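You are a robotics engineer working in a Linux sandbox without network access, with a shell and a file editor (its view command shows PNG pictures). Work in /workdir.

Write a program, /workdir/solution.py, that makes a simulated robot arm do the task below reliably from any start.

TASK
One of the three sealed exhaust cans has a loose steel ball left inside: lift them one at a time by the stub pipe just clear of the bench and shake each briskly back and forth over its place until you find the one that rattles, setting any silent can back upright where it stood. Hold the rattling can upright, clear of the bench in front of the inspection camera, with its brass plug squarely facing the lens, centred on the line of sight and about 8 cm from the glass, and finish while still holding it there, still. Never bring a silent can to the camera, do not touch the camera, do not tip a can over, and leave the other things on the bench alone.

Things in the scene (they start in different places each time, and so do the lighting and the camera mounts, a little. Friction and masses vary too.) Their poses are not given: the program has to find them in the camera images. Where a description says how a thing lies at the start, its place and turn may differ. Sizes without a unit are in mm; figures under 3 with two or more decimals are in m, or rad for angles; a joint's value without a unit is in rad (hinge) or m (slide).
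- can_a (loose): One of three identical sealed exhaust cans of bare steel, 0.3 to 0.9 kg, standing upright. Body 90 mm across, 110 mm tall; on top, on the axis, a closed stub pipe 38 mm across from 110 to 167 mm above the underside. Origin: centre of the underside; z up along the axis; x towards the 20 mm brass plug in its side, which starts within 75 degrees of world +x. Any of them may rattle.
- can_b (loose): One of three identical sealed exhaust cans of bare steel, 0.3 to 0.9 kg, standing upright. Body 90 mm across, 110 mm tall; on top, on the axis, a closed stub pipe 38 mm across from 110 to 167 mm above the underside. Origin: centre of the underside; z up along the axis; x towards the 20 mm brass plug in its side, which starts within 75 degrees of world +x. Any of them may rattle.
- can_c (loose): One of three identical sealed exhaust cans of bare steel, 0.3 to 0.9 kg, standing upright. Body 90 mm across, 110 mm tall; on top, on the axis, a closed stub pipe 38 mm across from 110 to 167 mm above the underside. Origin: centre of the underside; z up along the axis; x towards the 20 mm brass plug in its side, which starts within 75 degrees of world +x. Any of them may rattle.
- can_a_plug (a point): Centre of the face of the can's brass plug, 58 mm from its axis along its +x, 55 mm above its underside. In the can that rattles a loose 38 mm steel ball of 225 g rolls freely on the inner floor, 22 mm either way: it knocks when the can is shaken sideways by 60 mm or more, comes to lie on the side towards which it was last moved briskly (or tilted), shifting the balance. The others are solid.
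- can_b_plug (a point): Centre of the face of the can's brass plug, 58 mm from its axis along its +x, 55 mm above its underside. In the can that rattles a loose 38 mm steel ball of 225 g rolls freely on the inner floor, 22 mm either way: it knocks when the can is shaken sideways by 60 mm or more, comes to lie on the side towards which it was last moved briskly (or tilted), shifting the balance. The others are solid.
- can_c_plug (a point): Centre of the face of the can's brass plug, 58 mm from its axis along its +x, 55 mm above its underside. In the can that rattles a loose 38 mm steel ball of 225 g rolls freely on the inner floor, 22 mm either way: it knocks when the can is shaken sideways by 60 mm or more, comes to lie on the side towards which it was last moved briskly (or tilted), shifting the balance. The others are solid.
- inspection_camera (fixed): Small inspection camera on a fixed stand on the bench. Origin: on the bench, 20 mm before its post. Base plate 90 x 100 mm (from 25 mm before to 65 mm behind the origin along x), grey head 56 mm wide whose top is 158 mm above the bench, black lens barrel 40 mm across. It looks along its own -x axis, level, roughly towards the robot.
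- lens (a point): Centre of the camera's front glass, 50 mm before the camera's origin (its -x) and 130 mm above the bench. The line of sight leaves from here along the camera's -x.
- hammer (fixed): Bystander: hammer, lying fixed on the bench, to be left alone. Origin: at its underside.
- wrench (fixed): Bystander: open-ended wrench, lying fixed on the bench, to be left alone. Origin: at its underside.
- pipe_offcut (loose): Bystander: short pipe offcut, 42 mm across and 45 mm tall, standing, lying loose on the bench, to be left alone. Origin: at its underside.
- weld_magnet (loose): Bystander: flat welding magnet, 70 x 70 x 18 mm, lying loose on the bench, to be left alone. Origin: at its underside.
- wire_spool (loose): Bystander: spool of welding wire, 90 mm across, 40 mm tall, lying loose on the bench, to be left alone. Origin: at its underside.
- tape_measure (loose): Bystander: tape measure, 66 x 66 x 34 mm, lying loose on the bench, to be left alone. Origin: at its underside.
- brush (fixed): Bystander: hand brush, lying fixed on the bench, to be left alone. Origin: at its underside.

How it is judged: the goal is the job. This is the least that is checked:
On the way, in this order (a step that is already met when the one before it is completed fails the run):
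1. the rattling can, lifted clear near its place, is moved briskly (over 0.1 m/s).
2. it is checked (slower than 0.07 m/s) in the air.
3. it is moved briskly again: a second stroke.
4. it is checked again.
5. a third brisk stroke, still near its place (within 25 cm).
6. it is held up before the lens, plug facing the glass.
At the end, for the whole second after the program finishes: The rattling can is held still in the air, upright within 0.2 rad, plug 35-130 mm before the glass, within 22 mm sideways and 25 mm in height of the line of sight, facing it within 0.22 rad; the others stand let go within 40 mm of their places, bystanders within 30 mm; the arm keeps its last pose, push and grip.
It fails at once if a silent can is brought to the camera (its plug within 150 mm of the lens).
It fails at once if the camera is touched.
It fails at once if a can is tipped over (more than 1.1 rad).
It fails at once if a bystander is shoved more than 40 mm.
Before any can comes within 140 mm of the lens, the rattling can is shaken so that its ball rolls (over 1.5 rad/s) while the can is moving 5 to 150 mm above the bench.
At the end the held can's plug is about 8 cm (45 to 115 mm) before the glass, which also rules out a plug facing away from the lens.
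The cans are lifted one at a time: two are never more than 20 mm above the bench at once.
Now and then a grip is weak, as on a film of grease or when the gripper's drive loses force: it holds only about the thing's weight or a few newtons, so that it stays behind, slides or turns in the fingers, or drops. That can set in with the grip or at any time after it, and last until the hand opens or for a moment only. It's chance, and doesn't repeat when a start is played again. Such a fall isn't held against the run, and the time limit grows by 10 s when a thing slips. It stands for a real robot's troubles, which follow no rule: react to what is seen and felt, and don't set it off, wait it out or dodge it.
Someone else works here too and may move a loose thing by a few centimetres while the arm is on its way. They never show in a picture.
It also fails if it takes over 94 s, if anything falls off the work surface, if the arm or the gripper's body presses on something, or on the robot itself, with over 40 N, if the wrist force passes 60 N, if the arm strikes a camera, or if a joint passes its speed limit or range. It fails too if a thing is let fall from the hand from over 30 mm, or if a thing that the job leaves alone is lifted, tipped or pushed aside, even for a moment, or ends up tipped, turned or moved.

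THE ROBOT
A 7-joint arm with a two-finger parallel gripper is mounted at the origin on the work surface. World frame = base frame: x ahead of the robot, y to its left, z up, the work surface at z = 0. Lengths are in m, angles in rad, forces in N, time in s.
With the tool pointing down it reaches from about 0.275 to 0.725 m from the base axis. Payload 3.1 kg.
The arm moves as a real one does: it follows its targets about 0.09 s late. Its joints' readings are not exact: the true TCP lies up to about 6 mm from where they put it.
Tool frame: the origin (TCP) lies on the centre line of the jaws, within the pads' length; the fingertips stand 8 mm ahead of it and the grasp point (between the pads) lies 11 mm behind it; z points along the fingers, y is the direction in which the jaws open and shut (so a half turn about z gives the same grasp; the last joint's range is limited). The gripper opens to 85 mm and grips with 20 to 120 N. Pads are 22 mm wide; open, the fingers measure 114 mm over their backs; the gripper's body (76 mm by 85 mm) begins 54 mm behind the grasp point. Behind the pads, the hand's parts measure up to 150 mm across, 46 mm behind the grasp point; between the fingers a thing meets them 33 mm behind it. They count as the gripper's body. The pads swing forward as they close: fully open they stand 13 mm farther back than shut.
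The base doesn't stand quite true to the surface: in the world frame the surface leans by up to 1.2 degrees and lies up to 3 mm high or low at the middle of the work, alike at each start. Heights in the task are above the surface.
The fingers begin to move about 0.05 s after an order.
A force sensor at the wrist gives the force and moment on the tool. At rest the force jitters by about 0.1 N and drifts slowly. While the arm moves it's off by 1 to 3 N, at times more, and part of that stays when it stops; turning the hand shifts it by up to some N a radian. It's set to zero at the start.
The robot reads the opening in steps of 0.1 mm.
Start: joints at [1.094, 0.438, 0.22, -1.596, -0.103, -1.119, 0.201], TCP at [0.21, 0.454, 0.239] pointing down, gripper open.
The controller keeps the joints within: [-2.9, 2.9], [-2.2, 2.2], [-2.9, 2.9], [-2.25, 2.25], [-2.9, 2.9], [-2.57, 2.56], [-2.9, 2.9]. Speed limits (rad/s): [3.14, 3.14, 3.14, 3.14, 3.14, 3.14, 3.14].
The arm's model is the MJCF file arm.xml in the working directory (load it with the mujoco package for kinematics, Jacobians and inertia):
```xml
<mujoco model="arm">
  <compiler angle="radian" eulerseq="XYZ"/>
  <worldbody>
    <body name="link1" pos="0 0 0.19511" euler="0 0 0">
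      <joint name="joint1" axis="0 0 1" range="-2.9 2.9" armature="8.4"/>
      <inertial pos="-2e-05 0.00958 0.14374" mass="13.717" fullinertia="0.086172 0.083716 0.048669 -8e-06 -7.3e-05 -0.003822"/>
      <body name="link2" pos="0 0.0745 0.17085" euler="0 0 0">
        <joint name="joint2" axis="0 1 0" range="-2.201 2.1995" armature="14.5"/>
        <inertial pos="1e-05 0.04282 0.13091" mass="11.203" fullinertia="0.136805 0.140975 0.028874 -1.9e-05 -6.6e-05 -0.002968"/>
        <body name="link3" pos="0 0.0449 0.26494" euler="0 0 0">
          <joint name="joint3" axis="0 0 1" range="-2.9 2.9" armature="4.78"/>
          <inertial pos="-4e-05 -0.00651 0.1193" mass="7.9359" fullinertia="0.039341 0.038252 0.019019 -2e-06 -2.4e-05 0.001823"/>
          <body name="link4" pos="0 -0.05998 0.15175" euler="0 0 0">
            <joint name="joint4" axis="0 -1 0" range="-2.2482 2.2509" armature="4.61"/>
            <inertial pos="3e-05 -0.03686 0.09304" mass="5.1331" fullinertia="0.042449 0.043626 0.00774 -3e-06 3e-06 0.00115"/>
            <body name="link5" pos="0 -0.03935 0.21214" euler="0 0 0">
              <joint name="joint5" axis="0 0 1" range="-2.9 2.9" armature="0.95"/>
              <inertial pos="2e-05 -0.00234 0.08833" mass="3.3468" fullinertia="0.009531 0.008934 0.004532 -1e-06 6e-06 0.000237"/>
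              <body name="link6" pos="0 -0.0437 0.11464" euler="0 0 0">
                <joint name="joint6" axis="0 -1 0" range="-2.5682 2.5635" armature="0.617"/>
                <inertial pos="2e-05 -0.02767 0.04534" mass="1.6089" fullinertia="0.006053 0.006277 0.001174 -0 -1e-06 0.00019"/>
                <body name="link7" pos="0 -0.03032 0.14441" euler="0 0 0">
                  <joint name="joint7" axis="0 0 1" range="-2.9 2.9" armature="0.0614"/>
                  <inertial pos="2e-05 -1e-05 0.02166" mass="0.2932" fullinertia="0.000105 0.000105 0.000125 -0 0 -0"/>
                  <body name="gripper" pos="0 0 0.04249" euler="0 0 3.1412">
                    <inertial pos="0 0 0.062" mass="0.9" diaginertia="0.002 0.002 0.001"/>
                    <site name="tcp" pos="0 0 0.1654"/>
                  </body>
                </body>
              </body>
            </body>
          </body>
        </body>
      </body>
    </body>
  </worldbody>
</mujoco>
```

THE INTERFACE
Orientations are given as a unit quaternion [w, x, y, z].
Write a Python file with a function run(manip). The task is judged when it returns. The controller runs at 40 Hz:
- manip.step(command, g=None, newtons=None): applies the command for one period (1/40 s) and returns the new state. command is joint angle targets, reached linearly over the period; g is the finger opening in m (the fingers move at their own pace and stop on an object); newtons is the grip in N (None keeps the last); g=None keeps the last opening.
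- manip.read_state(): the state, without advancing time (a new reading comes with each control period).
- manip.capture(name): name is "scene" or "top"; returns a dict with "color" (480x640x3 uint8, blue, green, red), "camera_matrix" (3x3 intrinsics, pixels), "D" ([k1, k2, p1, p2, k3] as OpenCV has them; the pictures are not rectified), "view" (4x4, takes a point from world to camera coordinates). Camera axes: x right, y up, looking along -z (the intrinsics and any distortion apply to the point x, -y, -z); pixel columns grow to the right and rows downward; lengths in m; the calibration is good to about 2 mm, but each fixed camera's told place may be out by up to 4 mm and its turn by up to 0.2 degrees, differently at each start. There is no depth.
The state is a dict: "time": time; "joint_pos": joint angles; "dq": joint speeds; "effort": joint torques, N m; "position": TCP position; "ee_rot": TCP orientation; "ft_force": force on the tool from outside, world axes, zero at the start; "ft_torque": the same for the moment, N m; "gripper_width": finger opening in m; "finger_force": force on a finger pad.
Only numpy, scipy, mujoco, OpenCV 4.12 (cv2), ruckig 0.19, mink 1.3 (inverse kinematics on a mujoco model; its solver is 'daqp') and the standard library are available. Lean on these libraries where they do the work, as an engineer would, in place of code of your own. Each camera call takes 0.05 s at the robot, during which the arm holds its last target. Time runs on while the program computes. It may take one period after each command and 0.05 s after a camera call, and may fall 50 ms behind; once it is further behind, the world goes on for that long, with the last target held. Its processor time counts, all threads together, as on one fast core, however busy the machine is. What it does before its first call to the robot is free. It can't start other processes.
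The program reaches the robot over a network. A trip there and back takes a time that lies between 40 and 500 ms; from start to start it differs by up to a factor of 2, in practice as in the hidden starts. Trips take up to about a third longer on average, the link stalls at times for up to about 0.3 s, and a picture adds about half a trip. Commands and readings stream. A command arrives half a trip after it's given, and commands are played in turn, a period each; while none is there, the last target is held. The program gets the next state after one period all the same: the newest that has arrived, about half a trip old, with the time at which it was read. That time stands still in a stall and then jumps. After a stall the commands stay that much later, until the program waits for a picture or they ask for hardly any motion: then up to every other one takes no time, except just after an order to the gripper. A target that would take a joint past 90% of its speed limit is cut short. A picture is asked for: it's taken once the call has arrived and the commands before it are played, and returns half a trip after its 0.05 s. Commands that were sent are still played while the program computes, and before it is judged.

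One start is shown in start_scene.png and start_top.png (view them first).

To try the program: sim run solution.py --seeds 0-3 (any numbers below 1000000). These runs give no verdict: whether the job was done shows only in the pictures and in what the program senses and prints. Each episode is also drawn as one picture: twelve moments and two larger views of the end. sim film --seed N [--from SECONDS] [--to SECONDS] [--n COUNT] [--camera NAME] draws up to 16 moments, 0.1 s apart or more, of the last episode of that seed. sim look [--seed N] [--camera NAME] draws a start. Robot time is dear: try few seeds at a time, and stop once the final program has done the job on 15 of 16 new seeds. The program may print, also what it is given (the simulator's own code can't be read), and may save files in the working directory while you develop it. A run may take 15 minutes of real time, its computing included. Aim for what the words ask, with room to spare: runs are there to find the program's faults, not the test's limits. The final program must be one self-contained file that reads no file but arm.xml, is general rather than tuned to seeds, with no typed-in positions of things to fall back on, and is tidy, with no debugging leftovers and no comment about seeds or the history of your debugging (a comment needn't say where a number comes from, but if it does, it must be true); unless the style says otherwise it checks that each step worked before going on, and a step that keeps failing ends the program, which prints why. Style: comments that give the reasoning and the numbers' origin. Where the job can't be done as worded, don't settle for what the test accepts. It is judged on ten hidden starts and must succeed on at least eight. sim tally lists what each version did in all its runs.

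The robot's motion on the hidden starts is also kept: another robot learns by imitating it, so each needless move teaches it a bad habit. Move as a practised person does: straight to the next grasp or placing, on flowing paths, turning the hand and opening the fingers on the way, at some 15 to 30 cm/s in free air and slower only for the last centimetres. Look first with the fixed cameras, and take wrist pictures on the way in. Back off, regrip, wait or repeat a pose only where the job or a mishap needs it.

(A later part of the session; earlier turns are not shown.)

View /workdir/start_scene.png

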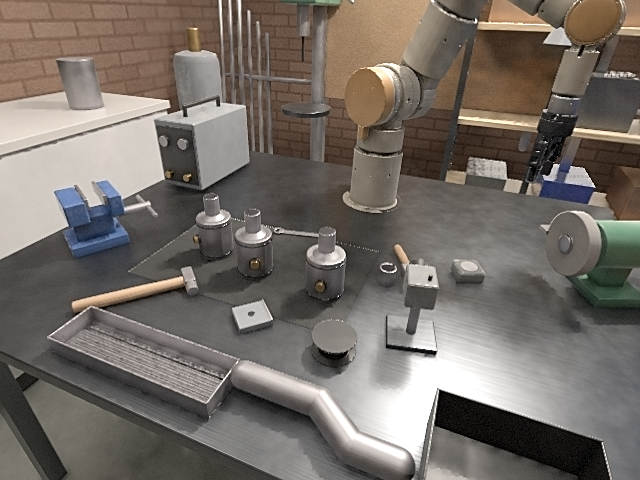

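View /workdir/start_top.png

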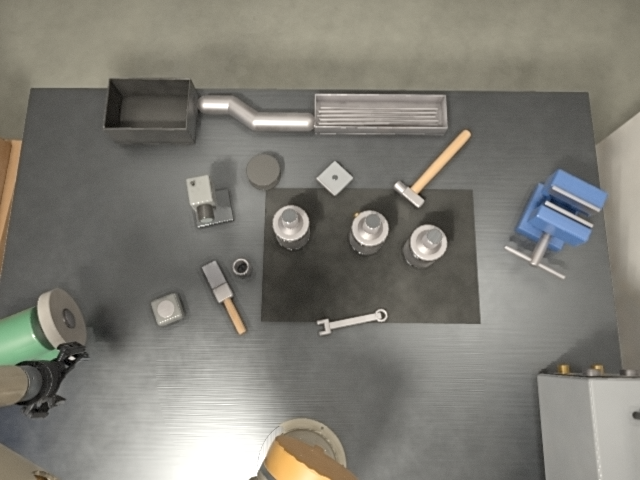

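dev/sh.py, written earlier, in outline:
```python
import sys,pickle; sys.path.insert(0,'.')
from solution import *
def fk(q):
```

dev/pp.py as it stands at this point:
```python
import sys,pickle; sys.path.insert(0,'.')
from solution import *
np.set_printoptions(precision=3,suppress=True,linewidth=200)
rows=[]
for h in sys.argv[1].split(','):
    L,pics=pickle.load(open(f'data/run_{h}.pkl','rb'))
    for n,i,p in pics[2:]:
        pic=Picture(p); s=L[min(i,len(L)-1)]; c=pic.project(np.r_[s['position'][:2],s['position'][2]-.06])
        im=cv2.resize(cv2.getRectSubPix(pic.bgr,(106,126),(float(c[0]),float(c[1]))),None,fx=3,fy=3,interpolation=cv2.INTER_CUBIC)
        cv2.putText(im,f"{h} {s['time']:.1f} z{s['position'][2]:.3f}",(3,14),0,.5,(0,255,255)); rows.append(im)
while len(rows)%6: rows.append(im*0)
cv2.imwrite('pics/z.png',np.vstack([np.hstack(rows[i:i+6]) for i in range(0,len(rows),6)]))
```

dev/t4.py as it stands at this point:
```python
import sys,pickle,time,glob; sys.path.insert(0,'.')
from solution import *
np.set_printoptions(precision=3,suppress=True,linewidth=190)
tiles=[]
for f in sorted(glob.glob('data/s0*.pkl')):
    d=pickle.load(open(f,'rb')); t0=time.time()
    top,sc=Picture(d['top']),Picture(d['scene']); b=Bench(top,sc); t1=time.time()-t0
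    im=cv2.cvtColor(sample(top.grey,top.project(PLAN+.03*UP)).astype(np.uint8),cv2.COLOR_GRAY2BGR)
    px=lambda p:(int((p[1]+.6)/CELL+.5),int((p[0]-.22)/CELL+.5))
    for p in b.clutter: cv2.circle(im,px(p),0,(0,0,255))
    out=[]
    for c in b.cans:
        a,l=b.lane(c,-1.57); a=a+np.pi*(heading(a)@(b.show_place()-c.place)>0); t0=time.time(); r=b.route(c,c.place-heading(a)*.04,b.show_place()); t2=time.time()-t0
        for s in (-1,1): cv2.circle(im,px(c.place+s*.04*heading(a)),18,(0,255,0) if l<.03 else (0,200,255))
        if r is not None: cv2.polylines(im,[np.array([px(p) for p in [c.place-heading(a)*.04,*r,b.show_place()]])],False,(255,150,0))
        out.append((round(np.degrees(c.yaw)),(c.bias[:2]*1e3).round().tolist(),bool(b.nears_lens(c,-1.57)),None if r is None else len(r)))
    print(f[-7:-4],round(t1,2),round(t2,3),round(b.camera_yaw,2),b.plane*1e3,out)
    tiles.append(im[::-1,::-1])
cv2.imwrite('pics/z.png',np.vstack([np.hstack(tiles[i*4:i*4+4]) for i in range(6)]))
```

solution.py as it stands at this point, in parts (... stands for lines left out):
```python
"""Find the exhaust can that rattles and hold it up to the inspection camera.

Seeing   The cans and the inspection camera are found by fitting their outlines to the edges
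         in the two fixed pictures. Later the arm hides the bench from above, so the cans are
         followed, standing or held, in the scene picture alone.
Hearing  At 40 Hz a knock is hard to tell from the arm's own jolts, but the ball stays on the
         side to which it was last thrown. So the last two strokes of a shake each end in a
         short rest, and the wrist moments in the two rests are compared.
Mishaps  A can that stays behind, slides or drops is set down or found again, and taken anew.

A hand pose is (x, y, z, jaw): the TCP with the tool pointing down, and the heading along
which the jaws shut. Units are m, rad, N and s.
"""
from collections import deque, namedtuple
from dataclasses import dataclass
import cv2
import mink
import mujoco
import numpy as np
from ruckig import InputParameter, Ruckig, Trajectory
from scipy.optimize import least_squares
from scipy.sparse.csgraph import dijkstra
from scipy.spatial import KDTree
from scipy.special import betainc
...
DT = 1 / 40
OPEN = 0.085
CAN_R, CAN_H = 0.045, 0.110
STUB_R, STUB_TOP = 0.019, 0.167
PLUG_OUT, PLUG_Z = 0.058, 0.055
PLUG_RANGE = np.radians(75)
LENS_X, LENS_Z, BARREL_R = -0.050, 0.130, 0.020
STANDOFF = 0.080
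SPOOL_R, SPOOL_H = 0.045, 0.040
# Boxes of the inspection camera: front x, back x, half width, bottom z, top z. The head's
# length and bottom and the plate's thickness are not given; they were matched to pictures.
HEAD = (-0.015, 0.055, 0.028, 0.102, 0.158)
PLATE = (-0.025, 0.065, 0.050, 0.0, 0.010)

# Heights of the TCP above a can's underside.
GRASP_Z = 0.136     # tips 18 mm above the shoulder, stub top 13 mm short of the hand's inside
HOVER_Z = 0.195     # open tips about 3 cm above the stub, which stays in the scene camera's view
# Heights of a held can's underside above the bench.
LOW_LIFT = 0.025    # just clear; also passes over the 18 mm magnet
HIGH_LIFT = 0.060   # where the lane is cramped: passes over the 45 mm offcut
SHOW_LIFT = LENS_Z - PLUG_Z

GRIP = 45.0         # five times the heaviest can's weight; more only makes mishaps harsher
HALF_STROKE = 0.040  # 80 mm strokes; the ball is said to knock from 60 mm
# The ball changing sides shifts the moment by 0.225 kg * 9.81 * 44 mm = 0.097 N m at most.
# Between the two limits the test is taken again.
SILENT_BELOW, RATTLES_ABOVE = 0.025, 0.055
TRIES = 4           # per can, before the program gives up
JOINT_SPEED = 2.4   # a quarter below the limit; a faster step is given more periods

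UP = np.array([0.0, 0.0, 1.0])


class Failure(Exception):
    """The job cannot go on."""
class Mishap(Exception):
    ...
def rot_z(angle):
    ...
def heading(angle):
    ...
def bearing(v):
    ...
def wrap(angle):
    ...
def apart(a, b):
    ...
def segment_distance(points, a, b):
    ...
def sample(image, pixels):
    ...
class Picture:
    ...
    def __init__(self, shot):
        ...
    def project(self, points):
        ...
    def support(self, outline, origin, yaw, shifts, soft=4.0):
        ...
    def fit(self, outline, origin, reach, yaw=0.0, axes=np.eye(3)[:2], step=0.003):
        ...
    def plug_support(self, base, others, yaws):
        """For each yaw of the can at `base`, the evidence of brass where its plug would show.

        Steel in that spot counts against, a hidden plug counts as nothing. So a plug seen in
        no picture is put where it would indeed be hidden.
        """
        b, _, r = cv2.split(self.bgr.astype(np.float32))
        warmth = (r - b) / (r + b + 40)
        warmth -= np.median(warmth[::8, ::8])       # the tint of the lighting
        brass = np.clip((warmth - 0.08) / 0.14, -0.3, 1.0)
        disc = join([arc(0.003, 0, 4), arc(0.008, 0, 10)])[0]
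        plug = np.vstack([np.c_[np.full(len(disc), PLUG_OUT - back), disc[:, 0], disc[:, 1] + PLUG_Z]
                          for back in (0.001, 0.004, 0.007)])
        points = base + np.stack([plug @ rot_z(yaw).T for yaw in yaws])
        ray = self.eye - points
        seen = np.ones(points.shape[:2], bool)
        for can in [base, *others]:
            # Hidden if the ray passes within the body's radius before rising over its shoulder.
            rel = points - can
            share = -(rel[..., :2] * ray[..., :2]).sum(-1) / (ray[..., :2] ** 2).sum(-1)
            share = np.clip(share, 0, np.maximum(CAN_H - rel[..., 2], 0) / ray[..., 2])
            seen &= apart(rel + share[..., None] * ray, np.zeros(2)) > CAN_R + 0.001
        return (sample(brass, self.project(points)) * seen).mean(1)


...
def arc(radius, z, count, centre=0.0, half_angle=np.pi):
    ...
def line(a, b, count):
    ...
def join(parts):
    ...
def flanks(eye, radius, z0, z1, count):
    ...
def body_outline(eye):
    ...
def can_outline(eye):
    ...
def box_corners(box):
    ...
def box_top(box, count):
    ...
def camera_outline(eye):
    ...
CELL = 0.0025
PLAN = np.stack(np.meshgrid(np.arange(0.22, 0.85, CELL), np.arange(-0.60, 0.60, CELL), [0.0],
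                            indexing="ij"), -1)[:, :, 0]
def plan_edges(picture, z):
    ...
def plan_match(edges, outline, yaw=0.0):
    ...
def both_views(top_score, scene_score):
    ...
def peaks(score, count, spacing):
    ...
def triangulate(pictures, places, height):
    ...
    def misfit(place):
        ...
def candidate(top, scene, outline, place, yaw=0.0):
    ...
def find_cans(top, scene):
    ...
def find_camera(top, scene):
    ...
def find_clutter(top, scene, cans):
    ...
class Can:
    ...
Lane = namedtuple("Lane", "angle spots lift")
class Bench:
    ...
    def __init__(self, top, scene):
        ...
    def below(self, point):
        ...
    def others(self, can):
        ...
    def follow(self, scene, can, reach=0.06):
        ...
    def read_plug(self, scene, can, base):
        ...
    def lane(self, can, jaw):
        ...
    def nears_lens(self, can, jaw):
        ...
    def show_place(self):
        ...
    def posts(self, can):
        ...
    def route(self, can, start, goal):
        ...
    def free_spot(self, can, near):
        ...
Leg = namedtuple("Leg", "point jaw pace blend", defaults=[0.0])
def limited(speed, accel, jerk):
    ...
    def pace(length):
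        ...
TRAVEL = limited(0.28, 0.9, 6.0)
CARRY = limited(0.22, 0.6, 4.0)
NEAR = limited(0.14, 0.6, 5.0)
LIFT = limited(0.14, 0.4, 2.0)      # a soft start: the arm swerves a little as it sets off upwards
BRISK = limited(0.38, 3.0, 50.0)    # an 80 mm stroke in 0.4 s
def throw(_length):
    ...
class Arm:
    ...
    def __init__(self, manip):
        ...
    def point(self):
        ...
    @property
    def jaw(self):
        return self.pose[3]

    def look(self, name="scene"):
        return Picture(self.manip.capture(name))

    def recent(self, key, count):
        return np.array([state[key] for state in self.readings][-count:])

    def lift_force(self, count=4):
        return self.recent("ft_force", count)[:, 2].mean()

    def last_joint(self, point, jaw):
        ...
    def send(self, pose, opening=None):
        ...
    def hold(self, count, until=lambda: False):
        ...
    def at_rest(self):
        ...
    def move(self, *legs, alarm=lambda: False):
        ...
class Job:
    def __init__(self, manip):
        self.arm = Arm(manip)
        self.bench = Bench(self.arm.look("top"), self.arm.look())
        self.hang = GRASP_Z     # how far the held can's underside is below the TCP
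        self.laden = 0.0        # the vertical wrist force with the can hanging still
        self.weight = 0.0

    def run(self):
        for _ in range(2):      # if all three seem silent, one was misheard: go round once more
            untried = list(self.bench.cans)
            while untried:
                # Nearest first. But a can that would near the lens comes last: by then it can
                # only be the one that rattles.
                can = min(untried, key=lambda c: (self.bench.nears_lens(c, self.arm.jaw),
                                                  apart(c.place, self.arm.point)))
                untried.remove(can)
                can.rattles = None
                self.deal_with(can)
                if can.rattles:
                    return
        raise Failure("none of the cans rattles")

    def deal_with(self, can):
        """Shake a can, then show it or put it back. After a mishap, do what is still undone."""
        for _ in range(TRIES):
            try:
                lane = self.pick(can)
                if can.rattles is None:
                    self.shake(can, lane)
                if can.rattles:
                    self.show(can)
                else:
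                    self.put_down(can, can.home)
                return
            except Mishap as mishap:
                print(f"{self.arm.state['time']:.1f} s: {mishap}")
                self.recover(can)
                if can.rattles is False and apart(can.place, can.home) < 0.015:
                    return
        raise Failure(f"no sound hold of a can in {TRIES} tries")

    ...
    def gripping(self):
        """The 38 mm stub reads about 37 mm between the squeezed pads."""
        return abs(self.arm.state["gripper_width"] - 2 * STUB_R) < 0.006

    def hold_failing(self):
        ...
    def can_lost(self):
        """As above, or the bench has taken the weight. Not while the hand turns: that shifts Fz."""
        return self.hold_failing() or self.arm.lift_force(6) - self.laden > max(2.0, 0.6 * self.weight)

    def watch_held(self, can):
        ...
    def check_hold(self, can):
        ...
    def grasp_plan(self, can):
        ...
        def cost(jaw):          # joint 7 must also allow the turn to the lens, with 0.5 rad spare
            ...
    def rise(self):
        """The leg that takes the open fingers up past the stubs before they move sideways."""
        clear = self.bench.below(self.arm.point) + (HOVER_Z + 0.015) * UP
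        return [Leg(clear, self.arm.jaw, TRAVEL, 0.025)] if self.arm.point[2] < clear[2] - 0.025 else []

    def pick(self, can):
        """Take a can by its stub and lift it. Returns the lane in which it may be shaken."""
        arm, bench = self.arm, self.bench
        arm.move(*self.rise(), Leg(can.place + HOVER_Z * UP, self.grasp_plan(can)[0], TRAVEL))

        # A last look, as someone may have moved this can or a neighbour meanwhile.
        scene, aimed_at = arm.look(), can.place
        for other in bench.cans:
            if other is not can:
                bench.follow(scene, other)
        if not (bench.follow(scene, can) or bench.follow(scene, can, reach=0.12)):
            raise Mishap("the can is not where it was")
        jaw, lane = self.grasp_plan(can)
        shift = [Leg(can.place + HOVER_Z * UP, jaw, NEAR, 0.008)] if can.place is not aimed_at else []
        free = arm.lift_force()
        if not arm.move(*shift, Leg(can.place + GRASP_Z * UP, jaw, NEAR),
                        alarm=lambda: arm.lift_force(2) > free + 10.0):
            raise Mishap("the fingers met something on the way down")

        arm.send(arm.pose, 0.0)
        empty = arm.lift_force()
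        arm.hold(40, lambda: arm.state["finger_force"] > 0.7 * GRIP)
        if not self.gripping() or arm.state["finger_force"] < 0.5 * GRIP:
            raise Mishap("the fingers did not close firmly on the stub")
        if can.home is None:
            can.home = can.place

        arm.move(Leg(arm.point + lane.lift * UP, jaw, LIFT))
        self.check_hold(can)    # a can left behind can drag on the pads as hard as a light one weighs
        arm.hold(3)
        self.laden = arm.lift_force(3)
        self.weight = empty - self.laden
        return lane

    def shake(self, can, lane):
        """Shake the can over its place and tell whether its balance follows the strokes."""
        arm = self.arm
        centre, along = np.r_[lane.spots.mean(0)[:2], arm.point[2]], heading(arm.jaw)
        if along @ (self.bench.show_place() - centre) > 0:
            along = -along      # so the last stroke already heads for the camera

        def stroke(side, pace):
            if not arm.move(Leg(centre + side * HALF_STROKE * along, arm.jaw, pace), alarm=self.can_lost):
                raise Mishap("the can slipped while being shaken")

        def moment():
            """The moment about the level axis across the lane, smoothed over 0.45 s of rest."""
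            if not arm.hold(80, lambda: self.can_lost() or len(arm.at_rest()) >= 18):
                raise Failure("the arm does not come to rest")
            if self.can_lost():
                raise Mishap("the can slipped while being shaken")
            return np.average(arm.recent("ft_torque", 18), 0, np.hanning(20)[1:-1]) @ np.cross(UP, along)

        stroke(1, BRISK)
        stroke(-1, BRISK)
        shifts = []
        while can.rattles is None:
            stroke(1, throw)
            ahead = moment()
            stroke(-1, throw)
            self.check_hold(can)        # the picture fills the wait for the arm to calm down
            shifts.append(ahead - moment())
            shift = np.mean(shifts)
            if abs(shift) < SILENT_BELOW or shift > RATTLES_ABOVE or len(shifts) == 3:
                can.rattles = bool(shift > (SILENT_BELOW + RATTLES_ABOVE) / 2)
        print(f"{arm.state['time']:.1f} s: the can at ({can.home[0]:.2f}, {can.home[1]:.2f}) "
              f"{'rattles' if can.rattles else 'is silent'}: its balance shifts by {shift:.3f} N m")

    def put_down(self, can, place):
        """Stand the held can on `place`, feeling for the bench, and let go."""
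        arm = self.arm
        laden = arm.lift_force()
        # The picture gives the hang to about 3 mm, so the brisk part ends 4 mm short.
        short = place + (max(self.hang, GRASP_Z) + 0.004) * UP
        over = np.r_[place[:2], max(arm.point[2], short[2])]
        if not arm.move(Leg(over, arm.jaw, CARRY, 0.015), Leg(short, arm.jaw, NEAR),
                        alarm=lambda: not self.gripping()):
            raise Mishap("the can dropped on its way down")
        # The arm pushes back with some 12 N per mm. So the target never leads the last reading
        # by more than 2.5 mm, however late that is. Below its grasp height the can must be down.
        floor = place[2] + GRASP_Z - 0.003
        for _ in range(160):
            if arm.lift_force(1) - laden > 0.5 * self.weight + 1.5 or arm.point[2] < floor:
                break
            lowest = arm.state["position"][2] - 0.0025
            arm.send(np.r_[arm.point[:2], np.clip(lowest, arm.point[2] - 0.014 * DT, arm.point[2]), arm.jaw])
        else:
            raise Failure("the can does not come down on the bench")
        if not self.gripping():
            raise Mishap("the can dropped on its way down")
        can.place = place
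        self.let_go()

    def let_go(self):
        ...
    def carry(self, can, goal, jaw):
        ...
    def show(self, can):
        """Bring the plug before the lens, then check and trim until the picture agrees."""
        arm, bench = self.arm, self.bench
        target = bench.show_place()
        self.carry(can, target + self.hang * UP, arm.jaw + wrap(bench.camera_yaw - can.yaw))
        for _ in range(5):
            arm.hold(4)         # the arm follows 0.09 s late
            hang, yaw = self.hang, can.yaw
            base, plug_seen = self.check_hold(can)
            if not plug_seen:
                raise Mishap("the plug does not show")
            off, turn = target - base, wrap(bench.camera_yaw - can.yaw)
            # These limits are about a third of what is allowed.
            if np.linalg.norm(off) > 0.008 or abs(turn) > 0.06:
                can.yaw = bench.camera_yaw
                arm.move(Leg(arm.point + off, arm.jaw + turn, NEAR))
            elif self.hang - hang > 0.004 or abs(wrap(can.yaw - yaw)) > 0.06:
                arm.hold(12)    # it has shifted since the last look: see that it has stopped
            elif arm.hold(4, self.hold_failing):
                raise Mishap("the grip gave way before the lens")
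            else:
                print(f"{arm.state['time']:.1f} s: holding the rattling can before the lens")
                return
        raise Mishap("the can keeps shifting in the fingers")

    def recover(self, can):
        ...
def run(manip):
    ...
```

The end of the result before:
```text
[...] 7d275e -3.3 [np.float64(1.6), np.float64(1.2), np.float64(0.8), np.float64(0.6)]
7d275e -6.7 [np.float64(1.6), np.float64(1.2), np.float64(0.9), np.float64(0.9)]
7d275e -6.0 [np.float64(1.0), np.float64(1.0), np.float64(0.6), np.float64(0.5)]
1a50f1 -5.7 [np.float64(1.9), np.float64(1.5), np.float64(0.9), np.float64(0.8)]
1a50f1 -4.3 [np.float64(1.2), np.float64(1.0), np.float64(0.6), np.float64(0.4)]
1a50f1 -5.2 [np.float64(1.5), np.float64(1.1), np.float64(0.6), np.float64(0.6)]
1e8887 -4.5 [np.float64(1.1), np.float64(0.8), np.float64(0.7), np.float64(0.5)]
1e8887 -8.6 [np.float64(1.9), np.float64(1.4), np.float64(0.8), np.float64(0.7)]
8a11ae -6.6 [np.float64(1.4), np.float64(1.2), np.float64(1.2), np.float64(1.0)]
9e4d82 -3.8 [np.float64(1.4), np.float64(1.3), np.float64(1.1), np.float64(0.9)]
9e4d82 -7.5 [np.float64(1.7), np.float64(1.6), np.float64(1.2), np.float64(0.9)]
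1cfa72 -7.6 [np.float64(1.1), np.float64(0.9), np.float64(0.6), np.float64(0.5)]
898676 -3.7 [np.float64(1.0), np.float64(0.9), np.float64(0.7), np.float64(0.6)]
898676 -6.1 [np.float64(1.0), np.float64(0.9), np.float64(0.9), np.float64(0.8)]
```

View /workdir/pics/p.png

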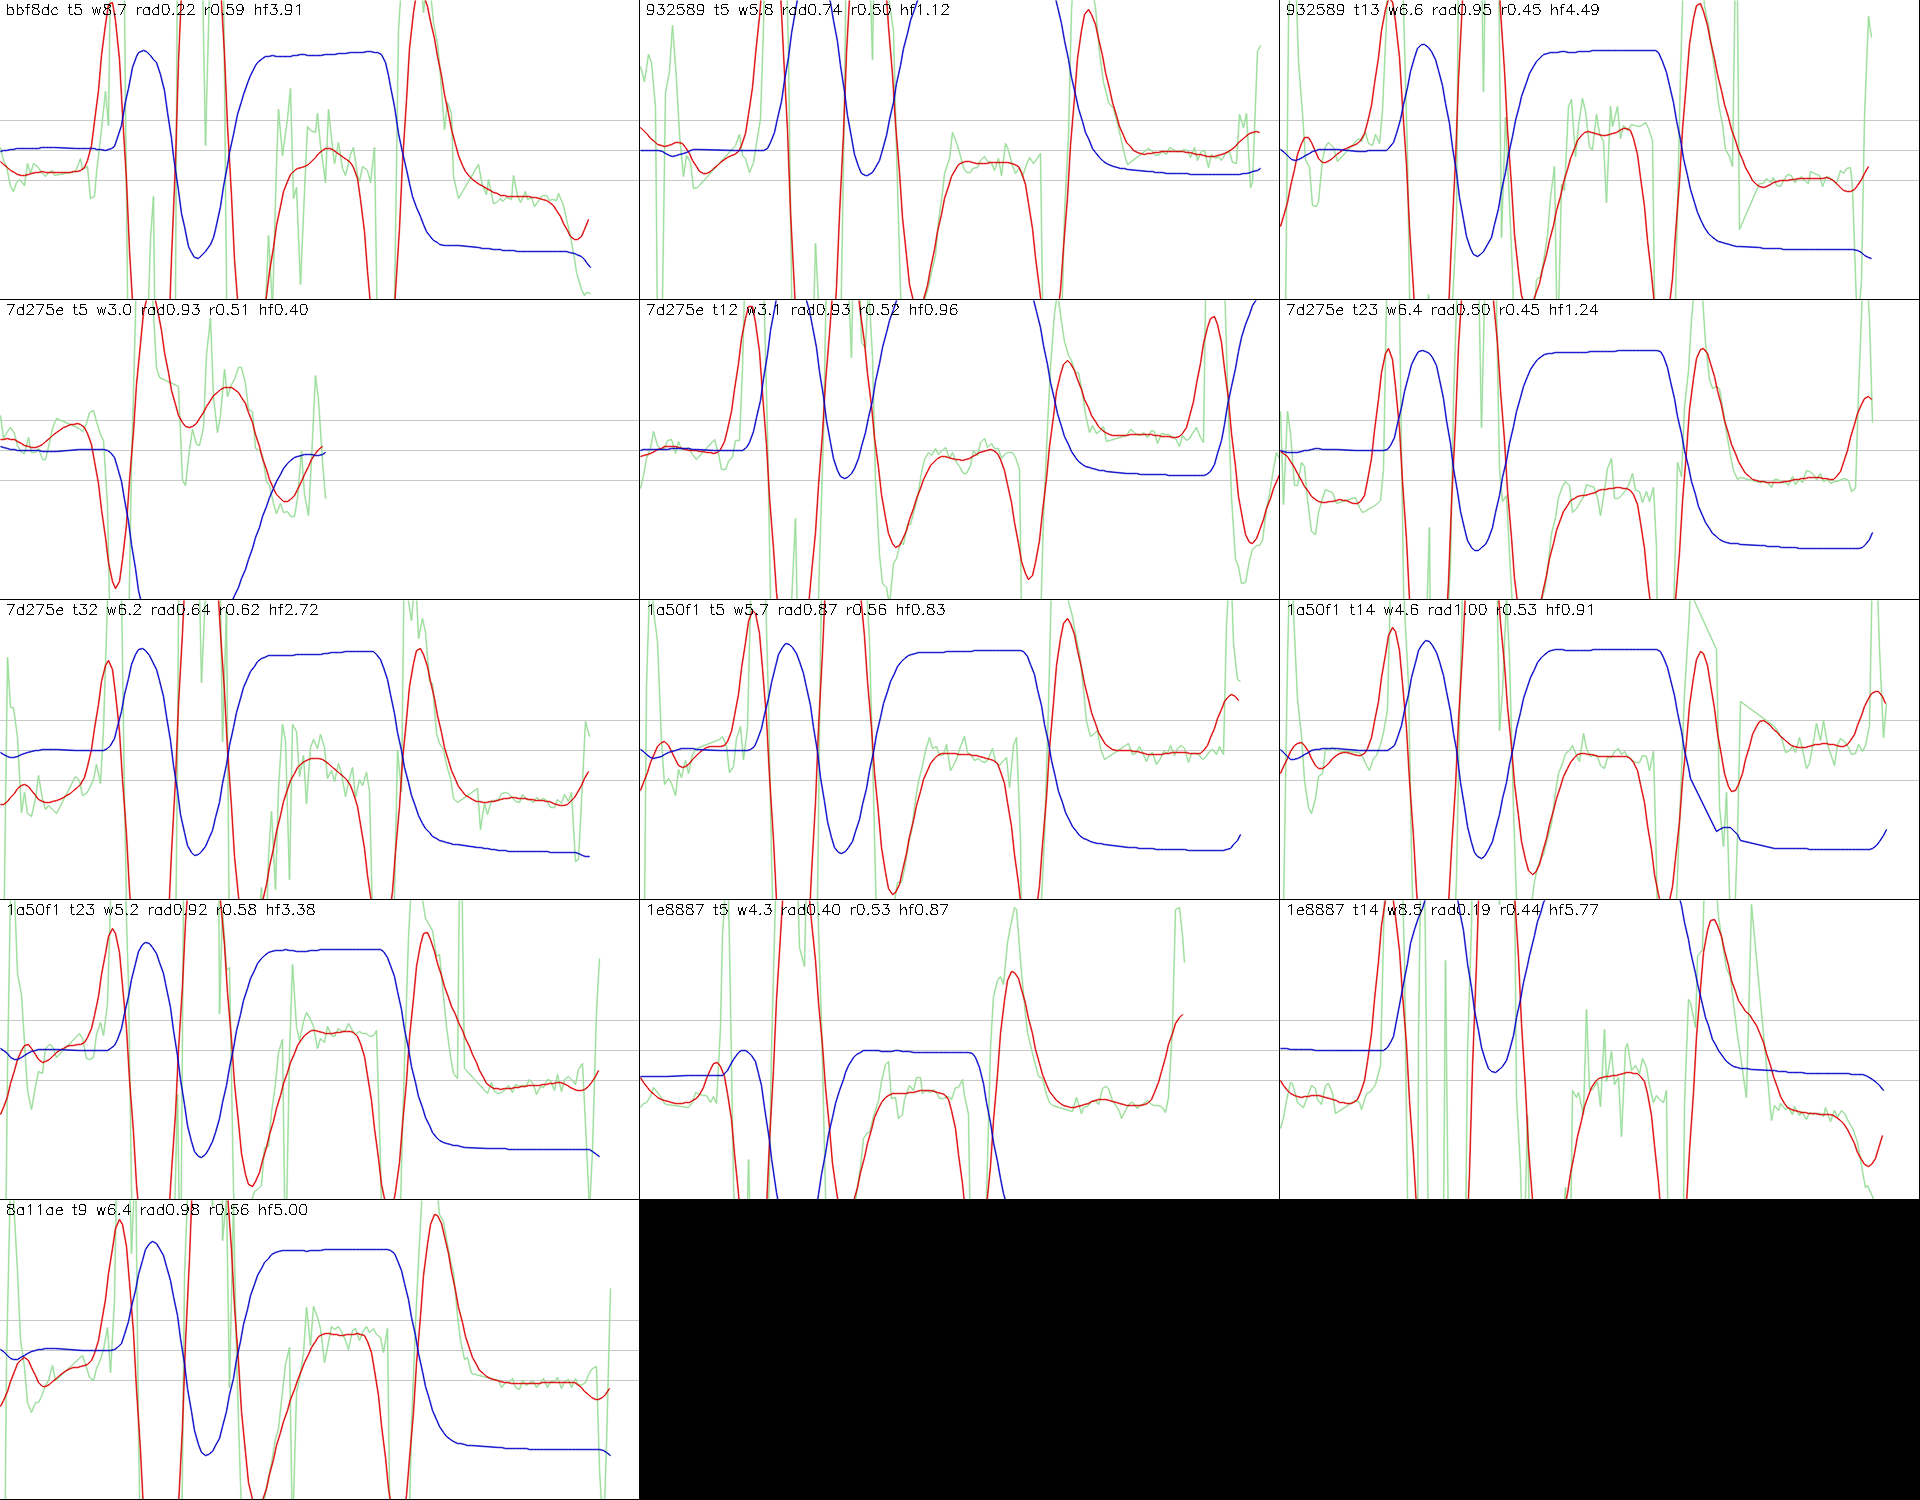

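```bash
cd /workdir; python - <<'E'
s=open('/workdir/solution.py').read()
def rep(a,b):
    global s
    assert s.count(a)==1,a
    s=s.replace(a,b)
rep(s[s.index("Hearing  At"):s.index("Mishaps  A can")],'''Hearing  Two signs of the ball are read from the wrist moment. Its knocks show as sharp jolts.
         And it stays on the side to which it was last thrown, so the last two strokes of a
         shake each end in a short rest, and the moments in the two rests are compared.
''')
rep(s[s.index("# The ball changing sides"):s.index("TRIES = 4")],'''# The ball changing sides shifts the moment by 0.225 kg * 9.81 * 44 mm = 0.097 N m at most.
# Trial shakes gave 0.06 to 0.10 N m with the ball and under 0.02 without, and jolts (see
# Job.shake) of 2.7 to 5.8 N m with it and under 1.7 without. The limits lie between.
SHIFT_LIMIT, JOLT_LIMIT = 0.037, 2.2
''')
rep("HOVER_Z = 0.195     # open tips about 3 cm above the stub, which stays in the scene camera's view\n",
"HOVER_Z = 0.175     # for the last look: open tips (5 mm behind the TCP) 13 mm above the stub\nTRAVEL_Z = 0.205    # open tips 43 mm above the stubs\n")
rep(s[s.index("        b, _, r = cv2.split"):s.index("        disc = join")],"")
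rep('''        return (sample(brass, self.project(points)) * seen).mean(1)
''','''        b, g, r = cv2.split(sample(self.bgr, self.project(points)).astype(float))
        yellow = (r + g - 2 * b) / (r + g + 2 * b + 80)     # the 80 quietens dark pixels
        yellow -= np.median(yellow)                         # the tint of the light on the steel
        return (np.clip((yellow - 0.04) / 0.12, -0.3, 1.0) * seen).mean(1)
''')
rep("maxlen=80","maxlen=240")
rep('''        return abs(self.arm.state["gripper_width"] - 2 * STUB_R) < 0.006''','''        return abs(self.arm.state["gripper_width"] - 0.037) < 0.003''')
rep('''"""The 38 mm stub reads about 37 mm between the squeezed pads."""''','''"""The 38 mm stub reads 37 mm between the squeezed pads, and less if caught by their edges."""''')
rep('''        """As above, or the bench has taken the weight. Not while the hand turns: that shifts Fz."""
        return self.hold_failing() or self.arm.lift_force(6) - self.laden > max(2.0, 0.6 * self.weight)''',
'''        """As above, or the bench has taken the weight. Shaking alone sways the mean by some 1.3 N."""
        return self.hold_failing() or self.arm.lift_force(10) - self.laden > max(2.2, 0.6 * self.weight)''')
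rep("+ (HOVER_Z + 0.015) * UP","+ (TRAVEL_Z + 0.005) * UP")
rep('''        arm.move(*self.rise(), Leg(can.place + HOVER_Z * UP, self.grasp_plan(can)[0], TRAVEL))

        # A last look, as someone may have moved this can or a neighbour meanwhile.
''','''        jaw, _ = self.grasp_plan(can)
        arm.move(*self.rise(), Leg(can.place + TRAVEL_Z * UP, jaw, TRAVEL, 0.05),
                 Leg(can.place + HOVER_Z * UP, jaw, NEAR))

        # Someone may have moved this can or a neighbour, so look again, as late as can be:
        # from here on a finger could land on a stub that is no longer in its place.
''')
rep('''        jaw, lane = self.grasp_plan(can)
        shift = [Leg(can.place + HOVER_Z * UP, jaw, NEAR, 0.008)] if can.place is not aimed_at else []
''','''        jaw, lane = self.grasp_plan(can)
        shift = [Leg(can.place + HOVER_Z * UP, jaw, NEAR, 0.008)] if apart(can.place, aimed_at) > 0 else []
''')
rep('''"""Shake the can over its place and tell whether its balance follows the strokes."""''','''"""Shake the can over its place and tell whether it rattles."""''')
rep('''            along = -along      # so the last stroke already heads for the camera
''','''            along = -along      # so the last stroke already heads for the camera
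        across = np.cross(UP, along)
''')
rep("[1:-1]) @ np.cross(UP, along)","[1:-1]) @ across")
rep(s[s.index("        stroke(1, BRISK)\n"):s.index("    def put_down")],'''        def jolt(since):
            """Mean of the eight largest fourth differences, in which smooth motion cancels."""
            times, moments = arm.recent("time"), arm.recent("ft_torque") @ across
            unbroken = (times[:-4] > since) & (times[4:] - times[:-4] < 5 * DT)
            return np.sort(np.abs(np.diff(moments, 4))[unbroken])[-8:].mean()

        shifts = []
        for _ in range(2):      # if the two signs disagree, shake again and go by the mean shift
            began = arm.state["time"]
            stroke(1, BRISK)
            stroke(-1, BRISK)
            stroke(1, throw)
            ahead = moment()
            stroke(-1, throw)
            self.check_hold(can)        # the picture fills the wait for the arm to calm down
            shifts.append(ahead - moment())
            shift, jolts = np.mean(shifts), jolt(began)
            if (shift > SHIFT_LIMIT) == (jolts > JOLT_LIMIT):
                break
        can.rattles = bool(shift > SHIFT_LIMIT)
        self.report(f"the can at ({can.home[0]:.2f}, {can.home[1]:.2f}) "
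                    f"{'rattles' if can.rattles else 'is silent'} (shift {shift:.3f}, jolts {jolts:.1f} N m)")

''')
rep("def recent(self, key, count):","def recent(self, key, count=0):\n        \"\"\"The last `count` values of a reading; by default, all that are kept.\"\"\"")
rep('''print(f"{self.arm.state['time']:.1f} s: {mishap}")''','self.report(mishap)')
rep('''print(f"{arm.state['time']:.1f} s: holding the rattling can before the lens")''','self.report("holding the rattling can before the lens")')
rep('''    def run(self):
''','''    def report(self, news):
        print(f"{self.arm.state['time']:.1f} s: {news}")

    def run(self):
''')
open('/workdir/solution.py','w').write(s)
E
cat > dev/t6.py <<'E'
import sys,pickle,glob; sys.path.insert(0,'dev')
from sh import *
# replay final pictures
for h in sys.argv[1].split(','):
    L,pics=pickle.load(open(f'data/run_{h}.pkl','rb'))
    b=Bench(Picture(pics[0][2]),Picture(pics[1][2])); out=[]
    for n,i,p in pics[2:]:
        s=L[min(i,len(L)-1)]
        if s['finger_force']<10: continue
        pic=Picture(p); e=fk(L[i-1]['cmd'])[0]-GRASP_Z*UP
        axes=np.array([heading(bearing(pic.eye-e)+np.pi/2),UP])
        f=[pic.fit(body_outline,e-d*UP,.012,axes=axes) for d in (0,.024)]; base,sup=max(f,key=lambda r:r[1])
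        yaws=np.radians(np.arange(-100,101)); br=pic.plug_support(base,[],yaws)
        fin=apart(e,b.show_place())<.02
        print(h,round(s['time'],1),'sup %.2f/%.2f'%(f[0][1],f[1][1]),((base-e)*1e3).round(),'brass %.2f yaw %.2f'%(br.max(),yaws[br>=.9*br.max()].mean() if br.max()>0 else 9),*(('FINAL cam %.2f'%b.camera_yaw,((base-b.show_place())*1e3).round()) if fin else ()))
E
python dev/t6.py bbf8dc,932589,7d275e,1a50f1,1e8887,8a11ae,9e4d82,1cfa72,898676; sed -i 's/a,l=b.lane(c,-1.57);/a,_,l=b.lane(c,-1.57);/; s/for p in b.clutter:/for p in b.clutter.data:/' dev/t4.py; python dev/t4.py | sed -E 's/\[-?[0-9.]+, -?[0-9.]+\], //g' | cut -c1-150
```

```text
bbf8dc 5.8 sup 0.59/0.34 [ 2. -5.  1.] brass 0.77 yaw -0.60
bbf8dc 8.7 sup 0.57/0.34 [ 2. -6.  0.] brass 0.71 yaw -0.58
bbf8dc 10.9 sup 0.66/0.37 [ 0. -3.  2.] brass 0.62 yaw -0.18 FINAL cam -0.20 [ 0. -3.  1.]
932589 5.3 sup 0.63/0.30 [ 0. -1. -0.] brass 0.38 yaw -1.07
932589 8.3 sup 0.63/0.32 [ 1. -4. -0.] brass 0.44 yaw -1.04
932589 13.9 sup 0.63/0.31 [ 1. -1. -2.] brass 0.54 yaw -0.31
932589 16.8 sup 0.71/0.40 [ 1. -2. -1.] brass 0.47 yaw -0.33
932589 19.9 sup 0.43/0.26 [-0.  3. -2.] brass 0.41 yaw 0.24 FINAL cam 0.18 [-0.  3. -0.]
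932589 20.1 sup 0.42/0.26 [-0.  1. -3.] brass 0.41 yaw 0.28 FINAL cam 0.18 [-0.  1. -1.]
932589 26.7 sup 0.50/0.39 [-0. -7. -3.] brass 0.63 yaw 0.23
932589 28.1 sup 0.45/0.25 [ 1. -8. -1.] brass 0.50 yaw 0.20 FINAL cam 0.18 [ 1. -8.  4.]
7d275e 5.5 sup 0.63/0.33 [ 1. -4. -2.] brass 0.69 yaw -1.43
7d275e 6.2 sup 0.60/0.38 [ 0. -1. -2.] brass 0.66 yaw -1.39
7d275e 12.1 sup 0.63/0.33 [ 1. -3. -2.] brass 0.64 yaw -1.45
7d275e 15.0 sup 0.64/0.38 [ 1. -5. -2.] brass 0.69 yaw -1.47
7d275e 17.6 sup 0.66/0.35 [ 1. -5. -2.] brass 0.71 yaw -1.44
7d275e 23.7 sup 0.50/0.30 [ 3. -6.  1.] brass 0.51 yaw -1.23
7d275e 26.6 sup 0.58/0.39 [ 3. -7.  2.] brass 0.46 yaw -1.20
7d275e 32.5 sup 0.49/0.23 [ 4. -5.  5.] brass 0.54 yaw -0.88
7d275e 35.4 sup 0.48/0.21 [ 6. -7.  5.] brass 0.43 yaw -0.89
7d275e 40.0 sup 0.62/0.32 [ 0. -3.  1.] brass 0.52 yaw 0.08 FINAL cam 0.08 [ 0. -3. -2.]
1a50f1 5.4 sup 0.61/0.31 [ 1. -4. -2.] brass 0.61 yaw -0.23
1a50f1 8.3 sup 0.64/0.40 [ 2. -7. -2.] brass 0.55 yaw -0.23
1a50f1 14.7 sup 0.54/0.22 [ 3. -5.  1.] brass 0.48 yaw -0.69
1a50f1 17.6 sup 0.60/0.30 [ 3. -4.  1.] brass 0.58 yaw -0.72
1a50f1 23.8 sup 0.67/0.37 [ 3. -4.  1.] brass 0.79 yaw 0.70
1a50f1 26.7 sup 0.67/0.42 [ 3. -4. -1.] brass 0.67 yaw 0.69
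1a50f1 31.9 sup 0.74/0.36 [-0. -4.  2.] brass 0.60 yaw -0.13 FINAL cam -0.12 [-0. -4.  3.]
1e8887 5.5 sup 0.74/0.46 [ 0. -1.  1.] brass 0.74 yaw -0.31
1e8887 8.2 sup 0.64/0.37 [ 0. -1.  2.] brass 0.75 yaw -0.31
1e8887 14.9 sup 0.67/0.41 [ 0. -1. -1.] brass 0.73 yaw 0.75
1e8887 17.9 sup 0.68/0.39 [ 1. -3.  0.] brass 0.71 yaw 0.75
1e8887 21.2 sup 0.67/0.41 [0. 1. 0.] brass 0.53 yaw -0.10 FINAL cam -0.10 [ 0.  1. -1.]
8a11ae 9.2 sup 0.57/0.31 [ 1. -3. -2.] brass 0.55 yaw 0.52
8a11ae 12.1 sup 0.66/0.42 [ 2. -4. -2.] brass 0.54 yaw 0.50
8a11ae 15.0 sup 0.64/0.48 [-0.  1. -5.] brass 0.35 yaw -0.73 FINAL cam 0.30 [-0.  1. -4.]
8a11ae 15.3 sup 0.66/0.35 [-0.  1. -5.] brass 0.37 yaw -0.35 FINAL cam 0.30 [-0.  1. -5.]
8a11ae 22.2 sup 0.59/0.55 [-1. -5. -7.] brass 0.73 yaw 0.32
8a11ae 24.3 sup 0.70/0.48 [ 0. -5. -4.] brass 0.40 yaw 0.31 FINAL cam 0.30 [ 0. -5.  2.]
9e4d82 4.8 sup 0.69/0.36 [ 0. -4. -4.] brass 0.69 yaw 0.82
9e4d82 7.1 sup 0.59/0.33 [ 1. -5. -0.] brass 0.63 yaw 0.84
9e4d82 13.0 sup 0.47/0.27 [ 1. -3. -1.] brass 0.46 yaw -1.15
9e4d82 15.4 sup 0.52/0.26 [ 2. -5.  3.] brass 0.43 yaw -1.13
9e4d82 19.6 sup 0.58/0.34 [0. 1. 3.] brass 0.69 yaw -0.10 FINAL cam -0.17 [0. 1. 1.]
9e4d82 20.1 sup 0.58/0.29 [0. 1. 2.] brass 0.72 yaw -0.17 FINAL cam -0.17 [-0. -1. -1.]
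1cfa72 5.6 sup 0.51/0.26 [ 2. -4. -1.] brass 0.78 yaw 0.26
1cfa72 8.0 sup 0.56/0.26 [ 2. -6.  1.] brass 0.81 yaw 0.29
1cfa72 11.5 sup 0.76/0.43 [0. 0. 2.] brass 0.87 yaw -0.04 FINAL cam -0.05 [0. 0. 1.]
898676 5.0 sup 0.65/0.39 [ 0. -1. -3.] brass 0.52 yaw -1.20
898676 7.5 sup 0.54/0.35 [ 1. -4. -1.] brass 0.56 yaw -1.19
898676 13.3 sup 0.48/0.22 [ 0. -1.  1.] brass 0.44 yaw -1.07
898676 15.7 sup 0.48/0.23 [ 2. -4.  3.] brass 0.41 yaw -1.04
898676 19.8 sup 0.64/0.40 [0. 1. 0.] brass 0.64 yaw 0.18 FINAL cam 0.03 [ 0.  1. -4.]
898676 20.5 sup 0.62/0.40 [-0. -1.  0.] brass 0.68 yaw 0.02 FINAL cam 0.03 [ 0.  1. -0.]
000 0.81 0.01 -0.17 [ 3.078 -6.752 -0.303] [(-75, False, 1), (-65, False, 2), (45, False, 0)]
001 0.81 0.016 -0.05 [ 1.445 -8.495 -7.091] [(15, False, 0), (57, False, 2), (-3, False, 2)]
002 0.77 0.013 0.03 [ 1.441 -3.485  0.652] [(-61, False, 0), (-67, False, 1), (-65, False, 1)]
003 0.76 0.013 -0.2 [ 0.673 -1.358 -1.129] [(1, False, 0), (-15, False, 2), (-37, False, 0)]
004 0.79 0.016 0.18 [-4.963 -9.313  7.029] [(-57, False, 0), (-17, False, 1), (-61, False, 2)]
005 0.76 0.014 0.08 [ 6.691 -7.92  -3.78 ] [(-75, False, 0), (-67, False, 1), (-43, False, 3)]
006 0.76 0.012 -0.12 [-1.195 -3.655  2.356] [(39, False, 1), (-15, False, 0), (-45, False, 1)]
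007 0.79 0.014 -0.1 [ 3.871 -7.819 -1.953] [(43, False, 1), (-19, False, 0), (-41, False, 2)]
008 0.78 0.011 0.3 [ -1.472 -12.514  -0.238] [(31, False, 0), (-43, False, 1), (-49, False, 2)]
009 0.76 0.014 0.23 [ 3.508 -5.642  0.77 ] [(47, False, 0), (53, False, 1), (-61, False, 2)]
010 0.77 0.011 0.28 [ 2.876 -6.482 -3.822] [(47, False, 1), (-59, False, 1), (-43, False, 0)]
011 0.78 0.013 -0.07 [-0.317 -8.916 -0.455] [(-67, False, 1), (-15, False, 0), (-65, False, 0)]
012 0.66 0.009 0.18 [ 2.353 -7.192 -5.268] [(11, False, 0), (-65, False, 2), (-55, False, 0)]
013 0.63 0.008 0.23 [  3.583 -11.884   1.219] [(-65, False, 0), (-57, False, 0), (43, False, 2)]
014 0.63 0.007 0.28 [ 1.346 -3.918 -0.523] [(53, False, 0), (35, False, 1), (-75, False, 1)]
015 0.62 0.009 0.3 [ 2.832 -7.867 -4.11 ] [(53, False, 1), (-69, False, 0), (-23, False, 3)]
016 0.63 0.007 0.3 [  3.162 -10.722  -7.87 ] [(75, False, 2), (47, False, 1), (-7, False, 0)]
017 0.61 0.009 -0.07 [ 0.506 -7.686 -3.203] [(9, False, 1), (15, False, 2), (-39, False, 1)]
018 0.59 0.01 -0.15 [ -3.118 -11.108  -2.04 ] [(33, False, 0), (-73, False, 3), (13, False, 1)]
019 0.62 0.007 -0.12 [  1.774 -10.907   1.416] [(9, False, 1), (-11, False, 0), (-75, False, 1)]
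020 0.62 0.008 0.05 [  0.113 -13.031  -0.262] [(65, False, 1), (-53, False, 1), (-3, False, 0)]
021 0.61 0.01 0.05 [ 0.243 -5.002  2.112] [(27, True, 1), (-75, False, 1), (-63, False, 1)]
022 0.62 0.009 -0.1 [ 1.671 -6.03  -2.407] [(49, True, 0), (23, False, 1), (-75, False, 1)]
023 0.64 0.007 -0.17 [-0.14  -3.444  0.154] [(-37, False, 2), (-75, False, 1), (-19, False, 0)]
```

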